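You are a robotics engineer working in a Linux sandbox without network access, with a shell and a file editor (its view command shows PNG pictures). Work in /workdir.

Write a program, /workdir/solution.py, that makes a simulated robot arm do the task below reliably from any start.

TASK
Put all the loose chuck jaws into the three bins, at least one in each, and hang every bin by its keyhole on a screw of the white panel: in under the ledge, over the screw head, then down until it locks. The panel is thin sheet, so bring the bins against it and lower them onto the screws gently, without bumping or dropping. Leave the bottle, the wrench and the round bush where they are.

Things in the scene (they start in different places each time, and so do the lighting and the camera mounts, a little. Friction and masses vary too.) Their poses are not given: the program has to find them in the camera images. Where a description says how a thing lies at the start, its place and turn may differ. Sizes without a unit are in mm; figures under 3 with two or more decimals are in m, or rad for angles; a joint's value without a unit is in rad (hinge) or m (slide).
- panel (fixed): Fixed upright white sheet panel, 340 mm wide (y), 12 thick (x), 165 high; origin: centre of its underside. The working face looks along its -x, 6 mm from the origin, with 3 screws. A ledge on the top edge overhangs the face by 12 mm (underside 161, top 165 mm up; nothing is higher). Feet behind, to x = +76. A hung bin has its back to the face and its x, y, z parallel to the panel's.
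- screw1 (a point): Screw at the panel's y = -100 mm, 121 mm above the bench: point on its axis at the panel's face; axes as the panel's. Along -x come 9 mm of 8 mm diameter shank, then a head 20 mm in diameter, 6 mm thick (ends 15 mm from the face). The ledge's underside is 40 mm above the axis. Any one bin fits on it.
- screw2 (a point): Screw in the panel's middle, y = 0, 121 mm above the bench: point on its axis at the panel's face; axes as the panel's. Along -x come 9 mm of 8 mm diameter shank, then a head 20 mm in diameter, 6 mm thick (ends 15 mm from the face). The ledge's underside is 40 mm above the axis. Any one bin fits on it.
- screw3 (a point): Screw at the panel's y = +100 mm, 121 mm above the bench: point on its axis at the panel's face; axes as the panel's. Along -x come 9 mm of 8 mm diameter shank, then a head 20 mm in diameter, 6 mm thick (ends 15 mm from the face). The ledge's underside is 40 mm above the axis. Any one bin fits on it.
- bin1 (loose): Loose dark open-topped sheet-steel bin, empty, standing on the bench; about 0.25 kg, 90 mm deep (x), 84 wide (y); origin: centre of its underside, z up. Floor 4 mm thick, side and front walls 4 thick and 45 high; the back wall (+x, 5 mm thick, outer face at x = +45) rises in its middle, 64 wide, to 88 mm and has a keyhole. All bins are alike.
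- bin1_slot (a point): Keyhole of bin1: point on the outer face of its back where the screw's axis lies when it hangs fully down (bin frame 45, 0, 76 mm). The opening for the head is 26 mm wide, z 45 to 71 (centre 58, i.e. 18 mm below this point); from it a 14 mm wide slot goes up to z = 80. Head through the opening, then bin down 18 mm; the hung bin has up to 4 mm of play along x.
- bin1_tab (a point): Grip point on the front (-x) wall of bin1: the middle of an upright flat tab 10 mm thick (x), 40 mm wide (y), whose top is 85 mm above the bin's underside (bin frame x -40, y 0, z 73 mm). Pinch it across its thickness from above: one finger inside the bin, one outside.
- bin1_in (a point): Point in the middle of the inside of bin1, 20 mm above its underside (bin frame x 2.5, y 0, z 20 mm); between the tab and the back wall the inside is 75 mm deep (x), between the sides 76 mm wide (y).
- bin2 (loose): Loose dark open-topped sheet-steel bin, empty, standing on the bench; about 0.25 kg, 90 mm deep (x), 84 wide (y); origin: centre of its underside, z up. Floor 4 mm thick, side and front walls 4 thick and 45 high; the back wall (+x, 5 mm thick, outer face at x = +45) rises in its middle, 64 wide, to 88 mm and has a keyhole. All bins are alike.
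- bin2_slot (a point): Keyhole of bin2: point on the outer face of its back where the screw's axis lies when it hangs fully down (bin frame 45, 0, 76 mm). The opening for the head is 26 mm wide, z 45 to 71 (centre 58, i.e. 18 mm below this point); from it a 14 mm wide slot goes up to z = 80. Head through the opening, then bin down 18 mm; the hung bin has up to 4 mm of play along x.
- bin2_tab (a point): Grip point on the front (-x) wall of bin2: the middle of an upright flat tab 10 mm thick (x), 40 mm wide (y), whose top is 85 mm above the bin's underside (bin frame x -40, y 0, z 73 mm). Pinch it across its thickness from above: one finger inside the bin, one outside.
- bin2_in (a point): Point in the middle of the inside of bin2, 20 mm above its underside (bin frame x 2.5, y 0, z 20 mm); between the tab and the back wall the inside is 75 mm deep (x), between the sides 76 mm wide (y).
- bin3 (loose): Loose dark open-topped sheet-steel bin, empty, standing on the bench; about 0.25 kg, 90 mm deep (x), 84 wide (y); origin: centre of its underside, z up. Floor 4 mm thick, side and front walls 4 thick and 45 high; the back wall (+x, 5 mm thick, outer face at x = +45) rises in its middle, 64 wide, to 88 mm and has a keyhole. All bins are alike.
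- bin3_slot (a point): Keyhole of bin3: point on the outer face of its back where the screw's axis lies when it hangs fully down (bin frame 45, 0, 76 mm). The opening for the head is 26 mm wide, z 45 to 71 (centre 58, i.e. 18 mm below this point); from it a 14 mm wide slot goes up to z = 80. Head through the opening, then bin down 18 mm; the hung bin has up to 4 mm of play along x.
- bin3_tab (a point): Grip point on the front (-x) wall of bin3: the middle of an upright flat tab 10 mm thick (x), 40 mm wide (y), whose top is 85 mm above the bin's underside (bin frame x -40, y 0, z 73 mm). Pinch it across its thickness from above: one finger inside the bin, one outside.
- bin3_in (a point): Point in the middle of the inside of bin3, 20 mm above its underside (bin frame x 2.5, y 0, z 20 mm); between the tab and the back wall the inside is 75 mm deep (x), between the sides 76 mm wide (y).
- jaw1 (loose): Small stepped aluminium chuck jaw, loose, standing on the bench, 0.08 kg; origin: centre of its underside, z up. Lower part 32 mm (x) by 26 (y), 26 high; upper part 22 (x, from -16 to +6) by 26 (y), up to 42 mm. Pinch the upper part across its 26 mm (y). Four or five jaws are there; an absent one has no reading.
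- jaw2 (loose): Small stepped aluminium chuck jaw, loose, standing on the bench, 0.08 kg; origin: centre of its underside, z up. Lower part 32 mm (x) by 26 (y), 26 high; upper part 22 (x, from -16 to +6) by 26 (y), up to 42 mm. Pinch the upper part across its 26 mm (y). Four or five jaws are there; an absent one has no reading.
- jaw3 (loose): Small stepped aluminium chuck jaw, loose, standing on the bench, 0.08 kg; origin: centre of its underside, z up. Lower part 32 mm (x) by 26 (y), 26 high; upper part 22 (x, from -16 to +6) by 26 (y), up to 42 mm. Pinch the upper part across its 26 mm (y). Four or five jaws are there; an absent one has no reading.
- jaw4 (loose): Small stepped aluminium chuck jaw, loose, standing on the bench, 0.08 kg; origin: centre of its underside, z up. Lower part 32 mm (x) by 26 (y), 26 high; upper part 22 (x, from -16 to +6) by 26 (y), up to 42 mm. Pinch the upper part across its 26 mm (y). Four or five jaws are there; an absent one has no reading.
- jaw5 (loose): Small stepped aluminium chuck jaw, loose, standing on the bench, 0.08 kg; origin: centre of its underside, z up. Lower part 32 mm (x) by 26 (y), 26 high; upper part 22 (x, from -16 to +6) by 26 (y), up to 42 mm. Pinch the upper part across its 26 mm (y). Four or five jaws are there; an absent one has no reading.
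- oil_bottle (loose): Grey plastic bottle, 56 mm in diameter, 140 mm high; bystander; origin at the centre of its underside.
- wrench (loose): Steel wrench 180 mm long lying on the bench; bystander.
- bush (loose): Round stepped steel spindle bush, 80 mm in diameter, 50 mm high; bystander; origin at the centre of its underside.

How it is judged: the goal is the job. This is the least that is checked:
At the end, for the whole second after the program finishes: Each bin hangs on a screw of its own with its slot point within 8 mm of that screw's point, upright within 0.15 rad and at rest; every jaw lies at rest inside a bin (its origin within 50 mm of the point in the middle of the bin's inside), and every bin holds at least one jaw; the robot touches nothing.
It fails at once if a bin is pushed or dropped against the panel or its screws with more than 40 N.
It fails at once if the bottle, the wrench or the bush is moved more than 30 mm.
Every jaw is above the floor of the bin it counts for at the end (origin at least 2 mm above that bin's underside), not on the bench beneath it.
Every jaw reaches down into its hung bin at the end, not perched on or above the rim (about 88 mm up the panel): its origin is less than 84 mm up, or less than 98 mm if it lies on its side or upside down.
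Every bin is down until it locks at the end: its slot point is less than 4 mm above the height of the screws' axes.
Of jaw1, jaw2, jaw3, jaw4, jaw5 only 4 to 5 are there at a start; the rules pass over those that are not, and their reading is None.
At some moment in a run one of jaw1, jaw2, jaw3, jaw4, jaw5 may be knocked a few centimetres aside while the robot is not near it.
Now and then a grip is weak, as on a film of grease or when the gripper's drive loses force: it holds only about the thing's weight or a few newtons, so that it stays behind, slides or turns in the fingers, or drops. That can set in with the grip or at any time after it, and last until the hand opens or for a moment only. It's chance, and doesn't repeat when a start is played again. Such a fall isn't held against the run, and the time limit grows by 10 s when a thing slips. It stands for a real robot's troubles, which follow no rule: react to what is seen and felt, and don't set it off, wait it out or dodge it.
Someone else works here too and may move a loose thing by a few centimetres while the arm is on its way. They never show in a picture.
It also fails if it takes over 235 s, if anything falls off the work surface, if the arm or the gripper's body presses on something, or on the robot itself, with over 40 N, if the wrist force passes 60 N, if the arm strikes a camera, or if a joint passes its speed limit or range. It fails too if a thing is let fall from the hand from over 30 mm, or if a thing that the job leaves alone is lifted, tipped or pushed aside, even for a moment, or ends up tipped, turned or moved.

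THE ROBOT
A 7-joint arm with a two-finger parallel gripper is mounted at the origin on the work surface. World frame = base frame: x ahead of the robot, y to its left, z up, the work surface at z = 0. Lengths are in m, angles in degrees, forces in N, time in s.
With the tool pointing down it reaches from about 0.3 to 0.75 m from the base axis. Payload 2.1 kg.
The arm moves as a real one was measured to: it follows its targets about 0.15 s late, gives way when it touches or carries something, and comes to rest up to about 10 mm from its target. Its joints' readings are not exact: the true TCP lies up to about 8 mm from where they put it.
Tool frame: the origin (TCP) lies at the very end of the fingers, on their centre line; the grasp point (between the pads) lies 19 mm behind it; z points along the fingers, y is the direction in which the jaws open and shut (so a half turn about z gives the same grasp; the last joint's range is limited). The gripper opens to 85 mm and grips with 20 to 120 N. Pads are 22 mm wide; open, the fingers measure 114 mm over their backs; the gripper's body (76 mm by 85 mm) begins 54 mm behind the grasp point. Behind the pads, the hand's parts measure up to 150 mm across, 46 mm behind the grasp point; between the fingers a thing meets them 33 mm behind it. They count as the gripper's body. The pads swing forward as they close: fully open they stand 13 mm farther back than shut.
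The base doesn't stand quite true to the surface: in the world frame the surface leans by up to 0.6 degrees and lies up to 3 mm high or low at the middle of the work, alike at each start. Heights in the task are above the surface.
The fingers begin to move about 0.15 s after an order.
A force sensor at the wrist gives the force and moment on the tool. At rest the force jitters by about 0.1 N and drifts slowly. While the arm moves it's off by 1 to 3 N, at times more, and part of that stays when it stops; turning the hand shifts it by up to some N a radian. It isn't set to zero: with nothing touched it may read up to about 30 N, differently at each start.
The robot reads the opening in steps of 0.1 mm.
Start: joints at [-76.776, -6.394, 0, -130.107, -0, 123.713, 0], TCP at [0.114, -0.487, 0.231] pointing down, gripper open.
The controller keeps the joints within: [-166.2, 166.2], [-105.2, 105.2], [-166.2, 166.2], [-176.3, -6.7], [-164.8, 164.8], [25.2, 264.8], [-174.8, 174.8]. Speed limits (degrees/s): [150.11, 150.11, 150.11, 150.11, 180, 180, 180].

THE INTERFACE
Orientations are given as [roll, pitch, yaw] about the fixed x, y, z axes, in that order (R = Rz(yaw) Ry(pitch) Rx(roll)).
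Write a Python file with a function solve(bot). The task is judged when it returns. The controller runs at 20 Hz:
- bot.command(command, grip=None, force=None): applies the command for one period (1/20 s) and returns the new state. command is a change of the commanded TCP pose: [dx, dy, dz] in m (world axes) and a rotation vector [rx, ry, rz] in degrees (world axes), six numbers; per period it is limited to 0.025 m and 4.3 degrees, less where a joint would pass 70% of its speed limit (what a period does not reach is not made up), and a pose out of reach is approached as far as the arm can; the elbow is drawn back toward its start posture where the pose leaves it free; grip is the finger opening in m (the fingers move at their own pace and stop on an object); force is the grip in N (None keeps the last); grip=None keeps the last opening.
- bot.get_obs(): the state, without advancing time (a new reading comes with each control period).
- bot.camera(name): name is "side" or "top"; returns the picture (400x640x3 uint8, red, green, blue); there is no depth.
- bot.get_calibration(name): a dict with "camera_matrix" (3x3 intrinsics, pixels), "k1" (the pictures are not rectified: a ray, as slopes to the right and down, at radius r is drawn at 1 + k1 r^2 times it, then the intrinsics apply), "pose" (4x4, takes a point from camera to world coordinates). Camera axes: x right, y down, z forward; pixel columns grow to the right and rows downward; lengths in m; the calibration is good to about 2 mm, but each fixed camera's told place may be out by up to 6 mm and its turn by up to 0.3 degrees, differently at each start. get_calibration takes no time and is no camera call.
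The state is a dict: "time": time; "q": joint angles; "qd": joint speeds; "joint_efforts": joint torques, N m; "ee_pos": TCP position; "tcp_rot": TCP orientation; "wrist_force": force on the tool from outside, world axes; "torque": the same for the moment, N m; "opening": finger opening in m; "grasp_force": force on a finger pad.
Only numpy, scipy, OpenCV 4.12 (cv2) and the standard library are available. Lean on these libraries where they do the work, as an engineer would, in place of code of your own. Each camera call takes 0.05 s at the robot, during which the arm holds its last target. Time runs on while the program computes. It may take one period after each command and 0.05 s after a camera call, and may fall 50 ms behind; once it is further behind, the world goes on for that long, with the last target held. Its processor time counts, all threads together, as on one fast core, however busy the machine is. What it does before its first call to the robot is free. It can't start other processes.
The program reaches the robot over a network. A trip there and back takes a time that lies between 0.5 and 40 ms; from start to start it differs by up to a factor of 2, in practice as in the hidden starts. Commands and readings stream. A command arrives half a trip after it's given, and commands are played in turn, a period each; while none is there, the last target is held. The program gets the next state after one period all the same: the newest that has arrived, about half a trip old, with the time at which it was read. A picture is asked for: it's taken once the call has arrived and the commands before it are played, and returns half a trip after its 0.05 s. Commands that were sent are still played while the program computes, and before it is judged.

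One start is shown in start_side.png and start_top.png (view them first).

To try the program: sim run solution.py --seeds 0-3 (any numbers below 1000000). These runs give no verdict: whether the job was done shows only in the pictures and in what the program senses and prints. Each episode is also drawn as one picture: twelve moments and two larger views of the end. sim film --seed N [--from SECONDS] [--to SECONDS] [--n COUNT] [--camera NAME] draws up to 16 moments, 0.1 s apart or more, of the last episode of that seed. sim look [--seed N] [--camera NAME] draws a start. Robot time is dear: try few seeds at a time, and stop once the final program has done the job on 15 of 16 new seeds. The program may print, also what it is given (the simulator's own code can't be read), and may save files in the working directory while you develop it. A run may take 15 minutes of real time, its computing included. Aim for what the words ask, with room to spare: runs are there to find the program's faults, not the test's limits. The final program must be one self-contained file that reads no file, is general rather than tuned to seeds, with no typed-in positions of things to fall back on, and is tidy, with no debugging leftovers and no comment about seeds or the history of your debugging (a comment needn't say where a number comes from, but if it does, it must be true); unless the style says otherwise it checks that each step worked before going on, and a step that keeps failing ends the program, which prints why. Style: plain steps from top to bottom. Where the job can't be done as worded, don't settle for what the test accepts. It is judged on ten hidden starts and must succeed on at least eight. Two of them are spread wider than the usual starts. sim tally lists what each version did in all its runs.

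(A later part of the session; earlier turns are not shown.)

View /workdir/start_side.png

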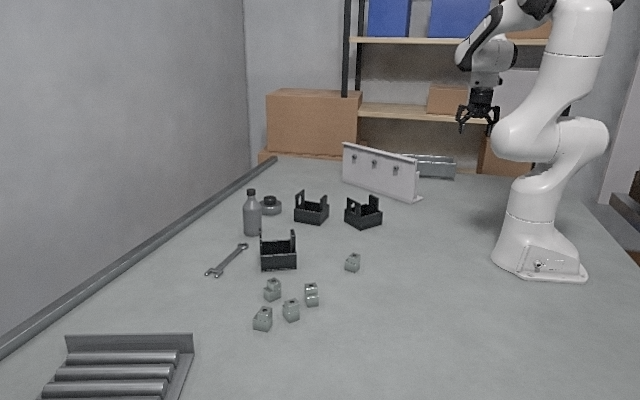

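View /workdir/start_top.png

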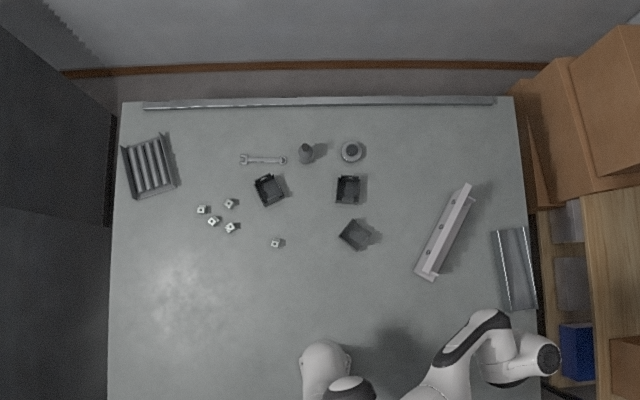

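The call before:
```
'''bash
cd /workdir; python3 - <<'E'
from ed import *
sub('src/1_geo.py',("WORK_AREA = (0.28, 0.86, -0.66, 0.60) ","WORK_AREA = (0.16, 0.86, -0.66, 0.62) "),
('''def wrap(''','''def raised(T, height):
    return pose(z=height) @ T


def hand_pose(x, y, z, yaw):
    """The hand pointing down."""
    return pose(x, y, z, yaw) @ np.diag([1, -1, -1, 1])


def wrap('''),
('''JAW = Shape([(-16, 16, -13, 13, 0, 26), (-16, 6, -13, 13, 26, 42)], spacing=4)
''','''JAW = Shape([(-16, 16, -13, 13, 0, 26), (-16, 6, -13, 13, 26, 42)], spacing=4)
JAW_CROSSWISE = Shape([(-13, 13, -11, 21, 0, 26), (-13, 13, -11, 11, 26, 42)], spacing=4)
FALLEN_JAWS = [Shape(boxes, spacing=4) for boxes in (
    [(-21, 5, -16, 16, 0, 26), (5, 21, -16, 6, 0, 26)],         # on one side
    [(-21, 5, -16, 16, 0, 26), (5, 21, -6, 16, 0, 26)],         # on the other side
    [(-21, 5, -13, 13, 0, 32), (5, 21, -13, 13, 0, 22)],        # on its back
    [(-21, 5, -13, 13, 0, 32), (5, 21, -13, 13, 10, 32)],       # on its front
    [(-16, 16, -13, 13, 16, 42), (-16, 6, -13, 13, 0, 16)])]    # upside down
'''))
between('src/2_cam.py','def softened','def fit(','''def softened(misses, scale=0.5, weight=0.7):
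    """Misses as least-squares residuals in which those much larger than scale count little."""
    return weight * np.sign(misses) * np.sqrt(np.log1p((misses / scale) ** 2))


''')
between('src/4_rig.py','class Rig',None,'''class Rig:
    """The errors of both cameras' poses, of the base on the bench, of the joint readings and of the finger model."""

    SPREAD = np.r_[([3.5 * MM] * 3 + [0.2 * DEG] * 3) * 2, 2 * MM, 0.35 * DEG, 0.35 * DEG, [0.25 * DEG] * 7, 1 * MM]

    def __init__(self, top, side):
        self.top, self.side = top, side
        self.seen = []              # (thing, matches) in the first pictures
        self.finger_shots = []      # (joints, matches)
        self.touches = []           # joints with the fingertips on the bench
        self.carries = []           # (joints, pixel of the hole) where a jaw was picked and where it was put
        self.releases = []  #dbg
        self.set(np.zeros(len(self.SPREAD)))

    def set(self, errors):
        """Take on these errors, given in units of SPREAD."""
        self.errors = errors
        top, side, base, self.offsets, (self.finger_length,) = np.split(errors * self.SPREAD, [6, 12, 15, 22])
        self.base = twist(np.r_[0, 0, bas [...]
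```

```text
seed 0: ran (148.85 s, 6.47 s of it while the program computed)
  peaks (forces smoothed over 0.04 s; joint_speed as a share of its limit): {'wrist_N': 7.03, 'joint_speed': 0.63}; upsets: ['jaw1 knocked at 41.4 s']
  printed:
    calib [ 0.4  0.3 -0.6 -0.8  0.2 -0.3 -0.  -0.7 -1.3  0.8 -0.   1.4 -0.  -0.1 -0.6 -0.1  1.7 -0.2 -1.   0.1  0.   0.  -0.3] [-0.14  0.19  0.09] [-0.09 -0.05 -0.01 -0.03  0.04  0.14 -0.01  0.24  0.17]
    21.2 jaw [0.32 0.38] 133 26 to [0.65 0.21] 1 [(0, 75, 75), (0, 75, 75), (0, 75, 75)]
       hole [0.07 0.32]    picked 25.1 [0.46 0.25 0.73]
       bin 141 148    placed True 0.8 True
       carry 0.21611171960830688 [ 1.75 -0.49] [ 0.8  -0.23] 0.19
    36.4 jaw [0.47 0.43] 63 26 to [0.65 0.21] -1 [(1, 9, 44), (0, 75, 75), (0, 75, 75)]
       hole [-0.13  0.31]    picked 25.1 [ 0.76 -0.12  0.95]
       bin 147 150    placed True 0.7 True
       carry 0.28632646799087524 [-1.34 -3.17] [ 1.87 -0.26 -0.27 -0.6 ] -0.63
    51.7 jaw [0.6  0.35] -173 26 to [ 0.51 -0.05] -1 [(2, 8, 19), (0, 75, 75), (0, 75, 75)]
       hole [0.01 0.08]    picked 25.4 [ 0.92 -0.11  0.84]
       bin 131 131    placed True -0.2 True
       carry 0.2699602246284485 [1.75 0.28] [ 1.69 -0.47 -0.44 -0.93  1.22 -0.04] -0.45
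    67.1 jaw [0.42 0.2 ] 107 26 to [0.55 0.11] -1 [(2, 8, 19), (1, 42, 10), (0, 75, 75)]
       hole [0.06 0.09]    picked 25.1 [0.66 0.45 0.92]
       bin 146 146    placed True 1.0 True
       carry 0.2751498222351074 [-0.38  0.07] [ 1.69 -0.43 -0.45 -0.85  1.25  0.   -0.24  0.11] -0.49
    82.7 bin [ 0.51 -0.05] -44 to [ 0.33 -0.3 ]
       bin 138 138    picked 8.6 [0.64 0.02 0.36]
       held 0.81 [ 0.63  0.14 -1.71 -1.47  0.73  0.04]
       before [-20.95   0.55   0.1 ]   in [ 0.73 -0.48 -0.04]   down [ -1.18   1.23 -18.11] 5.3
       hung 0.9 [-3.03 -1.09  0.83] [ 2.07 -3.69  0.35]
    98.6 bin [0.55 0.11] -119 to [ 0.41 -0.35]
       bin 194 194    picked 8.6 [0.74 0.58 0.54]
       held 0.87 [ 0.21 -0.36 -1.9  -0.3   0.17 -0.14]
       before [-21.35  -0.17   0.28]   in [-0.18 -0.2  -0.36]   down [ -2.11   1.15 -18.17] 5.8
       hung 0.82 [-3.32 -0.46  0.74] [ 0.58 -3.68 -0.07]
    115.6 bin [0.65 0.21] 136 to [ 0.49 -0.41]
       bin 160 164    picked 8.6 [ 0.15 -0.35  0.18]
    125.1 UPSET 0.008379000000000001 84.10012006759644 Starting again: the grip gave way
    130.5 bin [ 0.59 -0.3 ] -124 to [ 0.49 -0.41]
       bin 196 197    picked 8.5 [ 1.19 -0.4   1.22]
       held 0.99 [ 0.45  0.38 -1.72 -0.56  0.73  0.  ]
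       before [-20.7    0.25  -0.09]   in [ 1.05 -0.18 -0.38]   down [ -0.33   1.44 -17.48] 6.1
       hung 0.88 [-2.99  0.58  0.5 ] [ 0.82 -3.48  0.29]
    Done: three bins hang on the panel, with [1, 1, 2] jaws in them.
seed 0 drawn, picture: /workdir/pics/film_22_0.png
1 run
seed 3: ran (174.08 s, 7.86 s of it while the program computed)
  peaks (forces smoothed over 0.04 s; joint_speed as a share of its limit): {'wrist_N': 11.47, 'joint_speed': 0.67}; upsets: ['bin1 was moved 25 mm at 9.1 s', 'jaw5 knocked at 37.1 s']
  printed:
    calib [-0.2  0.1 -0.7  0.1 -0.9  0.4  0.4 -0.4  0.4 -1.1 -0.6  0.7 -0.2 -0.  -0.5 -0.2  1.5 -0.3 -0.8 -0.   0.   0.   0.2] [-0.22 -0.01  0.27] [ 0.06 -0.05 -0.05  0.05 -0.06  0.01  0.05 -0.09 -0.08]
       refound [array([ 0.44, -0.12]), array([ 0.63, -0.07]), array([0.63, 0.19])] [0.99 0.91 0.81]
    21.4 jaw [0.47 0.37] -3 26 to [ 0.44 -0.12] 1 [(0, 75, 75), (0, 75, 75), (0, 75, 75)]
       hole [-0.08  0.08]    picked 25.1 [0.6  0.06 1.06]
       bin 186 187    placed True -0.2 True
    37.7 jaw [0.53 0.3 ] -7 26 to [ 0.44 -0.11] 1 [(1, 43, 3), (0, 75, 75), (0, 75, 75)]
       hole [-0.02  0.13]    picked 25.1 [0.75 0.22 1.09]
       bin 184 185    blocked at 24.8
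       placed True -0.2 True
       carry 0.2649475336074829 [-0.4  -0.52] [-0.14 -0.12] 0.01
    54.8 jaw [0.49 0.18] -160 26 to [ 0.62 -0.07] 1 [(2, 8, 4), (0, 75, 75), (0, 75, 75)]
       hole [-0.12  0.24]    picked 25.1 [0.79 0.01 0.85]
       bin 155 175    placed True 0.7 True
       carry 0.22033077478408813 [-2.26 -0.45] [ 0.19  0.24 -0.44 -0.25] -0.52
    69.5 jaw [0.6  0.39] -97 26 to [ 0.63 -0.07] -1 [(2, 8, 4), (1, 12, 41), (0, 75, 75)]
       hole [-0.05  0.06]    picked 25.1 [0.47 0.83 1.06]
       bin 159 176    placed True -0.4 True
       carry 0.24013936519622803 [0.11 1.19] [ 0.28  0.13 -0.37 -0.28  0.18  0.51] -0.58
    85.0 jaw [0.61 0.3 ] 3 22 to [0.63 0.19] -1 [(2, 8, 4), (2, 11, 13), (0, 75, 75)]
       hole [ 0.03 -0.03]    picked 20.7 [ 0.87 -0.17  0.99]
    91.3 UPSET 0.021679 11.371331512928009 Starting again: the grip gave way
    95.4 jaw [0.61 0.3 ] 10 22 to [0.63 0.19] -1 [(2, 8, 3), (2, 12, 13), (0, 75, 75)]
       hole [ 0.01 -0.14]    picked 21.1 [ 0.61 -0.24  0.79]
       bin 163 173    placed True 0.3 True
    109.8 bin [ 0.44 -0.12] -67 to [ 0.44 -0.32]
       bin 182 183    picked 8.6 [ 0.42 -0.07  0.27]
       held 0.87 [ 0.27  0.51 -0.57 -0.29  0.95  0.49]
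       before [-20.83   0.42   0.23]   in [ 2.03  0.19 -0.36]   down [  0.91   2.02 -17.09] 6.5
       hung 0.89 [-2.07 -0.85 -0.08] [ 1.94 -2.57  0.58]
    126.2 bin [ 0.63 -0.07] -178 to [ 0.54 -0.32]
       bin 162 175    picked 8.6 [-0.11 -0.23 -0.4 ]
       held 0.74 [0.15 1.27 0.47 0.2  0.86 0.27]
       before [-20.08   0.05  -0.01]   in [ 2.24  0.76 -0.62]   down [  0.75   1.23 -16.81] 5.8
       hung 0.67 [-1.04  0.14 -0.47] [ 0.85 -1.75  0.1 ]
    144.3 bin [0.63 0.18] 66 to [ 0.34 -0.33]
       bin 175 182    picked 8.6 [ 0.96 -0.11  0.79]
    150.2 UPSET 0.009709 7.346897944808006 Starting again: the grip gave way
    154.2 bin [0.63 0.18] 66 to [ 0.34 -0.33]
       bin 174 182    picked 8.6 [ 0.74 -0.15  0.6 ]
       held 0.83 [ 0.12  2.08 -0.68 -0.13  0.78  0.1 ]
       before [-20.63  -0.24  -0.15]   in [ 1.47  0.04 -0.29]   down [  0.47   1.45 -17.03] 5.4
       hung 0.72 [-3.95 -1.48  0.11] [ 1.15 -3.82  0.02]
    Done: three bins hang on the panel, with [2, 2, 1] jaws in them.
seed 3 drawn, picture: /workdir/pics/film_21_3.png
1 run
seed 5: ran (66.33 s, 5.17 s of it while the program computed)
  peaks (forces smoothed over 0.04 s; joint_speed as a share of its limit): {'wrist_N': 11.13, 'joint_speed': 0.8}; upsets: ['jaw5 knocked at 48.5 s']
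  printed:
    calib [ 0.3 -0.1 -0.3  0.4 -0.2 -0.7 -0.4 -0.5 -0.8  0.1  0.2  0.6 -0.3 -0.2 -0.5 -0.3  1.3 -0.3 -0.8  0.  -0.1  0.  -0.3] [ 0.01 -0.03  0.15] [ 3.96  8.6   0.33 -0.1  -0.   -0.09 -0.15  0.15  0.17]
    21.3 jaw [0.62 0.28] -30 26 to [0.56 0.15] 1 [(0, 75, 75), (0, 75, 75), (0, 75, 75)]
       hole [ 0.09 -0.11]    picked 25.1 [0.13 0.35 1.01]
    27.4 UPSET 0.0007980000000000001 0.0 Starting again: the grip gave way
    30.2 jaw [0.62 0.29] -24 26 to [0.56 0.15] 1 [(0, 75, 75), (0, 75, 75), (0, 75, 75)]
       hole [-0.16 -0.12]    picked 25.1 [ 0.36 -0.19  0.96]
       bin 124 129    placed True 0.0 True
       carry 0.33988839387893677 [-1.04 -0.09] [-0.45  0.12] -0.59
    44.7 jaw [0.7  0.61] 160 26 to [0.56 0.15] -1 [(1, 11, 41), (0, 75, 75), (0, 75, 75)]
       hole [1.92 1.12] 48.5 UPSET 0.040033 0.0 Starting again: the thing has been moved
    51.5 jaw [0.7  0.61] 160 26 to [0.56 0.15] -1 [(1, 11, 41), (0, 75, 75), (0, 75, 75)]
       picked 0.0 [ -88.87 -111.28   16.3 ]
    59.0 UPSET 0.035777 0.0 Starting again: the fingers shut to 0 mm, which isn't the thing's width
       fallen []
       trouble a jaw is nowhere to be seen
       fallen []
       trouble a jaw is nowhere to be seen
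    Stopped: a jaw is nowhere to be seen
seed 5 drawn, picture: /workdir/pics/film_23_5.png
1 run
seed 7: ran (149.66 s, 7.38 s of it while the program computed)
  peaks (forces smoothed over 0.04 s; joint_speed as a share of its limit): {'wrist_N': 11.4, 'joint_speed': 0.61}; upsets: ['jaw3 knocked at 28.4 s']
  printed:
    calib [-0.2 -0.1 -0.8  0.3 -0.5  0.1  0.3 -0.5 -0.3 -0.5  0.4  0.5 -0.  -0.2 -0.4  0.1  1.5  0.1 -0.7  0.1 -0.1 -0.  -0.1] [-0.07 -0.04  0.19] [-0.04  0.08  0.09  0.15 -0.19  0.05 -0.02  0.22 -0.12]
    21.2 jaw [0.54 0.33] 137 26 to [ 0.57 -0.09] -1 [(0, 75, 75), (0, 75, 75), (0, 75, 75)]
       hole [-0.05  0.05]    picked 25.1 [ 0.44 -0.17  0.56]
       bin 88 96    placed True -0.0 True
       carry 0.30759674310684204 [ 0.66 -0.4 ] [ 0.38 -0.16] -0.2
    36.5 jaw [0.4  0.32] -163 26 to [ 0.57 -0.09] 1 [(0, 75, 75), (1, 41, 2), (0, 75, 75)]
       hole [-0.13  0.06]    picked 25.1 [ 0.63 -0.1   0.75]
       bin 95 104    placed True 0.8 True
       carry 0.2961254119873047 [ 3.02 -0.32] [ 0.91 -0.25  2.46 -0.07] -0.04
    51.8 jaw [0.53 0.26] -93 26 to [0.59 0.04] -1 [(0, 75, 75), (2, 7, 2), (0, 75, 75)]
       hole [-0.14 -0.04]    picked 25.1 [0.34 0.39 0.61]
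       bin 132 132    placed True 0.3 True
       carry 0.3468605875968933 [ 0.27 -0.19] [ 0.98 -0.29  2.39  0.01  0.19 -0.17] -0.02
    66.3 jaw [0.49 0.46] 93 26 to [0.59 0.04] 1 [(0, 75, 75), (2, 7, 2), (1, 40, 2)]
       hole [0.07 0.14]    picked 25.1 [0.75 0.63 1.01]
       bin 126 130    placed True -0.1 True
       carry 0.28514766693115234 [0.83 1.14] [ 1.16 -0.09  2.19  0.1  -0.   -0.36  0.65  0.82] 0.16
    81.0 jaw [0.44 0.23] -140 26 to [0.44 0.12] 1 [(0, 75, 75), (2, 7, 2), (2, 10, 2)]
       hole [-0.05 -0.07]    picked 25.1 [0.42 0.68 0.81]
       bin 159 178    placed True 0.7 True
       carry 0.3296988606452942 [1.41 0.05] [ 1.29 -0.02  2.07  0.03 -0.03 -0.32  0.62  0.85  1.05  0.1 ] -0.02
    95.5 bin [ 0.57 -0.09] -82 to [ 0.58 -0.18]
       bin 94 104    picked 8.6 [ 1.13 -0.23  0.88]
       held 0.99 [ 0.12  0.   -1.03  0.22  0.41  0.61]
       before [-21.9    0.     0.09]   in [1.88 0.17 0.59]   down [  0.81   1.63 -16.61] 5.9
       hung 0.73 [-6.81  0.27  0.43] [ 0.41 -5.34 -0.02]
    112.0 bin [0.59 0.04] 83 to [ 0.67 -0.15]
       bin 157 160    picked 8.6 [ 0.94 -0.52  0.71]
       held 0.89 [ 0.23  2.5  -2.53  0.7   0.87  0.25]
       before [-21.55   0.18   0.26]   in [ 2.89  0.55 -0.2 ]   down [  1.47   1.29 -18.03] 5.7
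       hung 0.69 [-5.79 -0.35 -0.16] [-0.39 -4.68 -0.44]
    130.5 bin [0.44 0.12] -67 to [ 0.48 -0.2 ]
       bin 182 184    picked 8.6 [0.76 0.23 0.49]
       held 0.76 [ 0.04 -0.05 -0.68 -0.24  0.27  0.16]
       before [-21.07   0.28   0.07]   in [ 1.34 -0.02 -0.4 ]   down [  0.2   1.6 -16.6] 5.0
       hung 0.54 [-4.22 -0.53 -0.3 ] [ 1.66 -3.68  0.13]
    Done: three bins hang on the panel, with [2, 2, 1] jaws in them.
seed 7 drawn, picture: /workdir/pics/film_24_7.png
1 run
```

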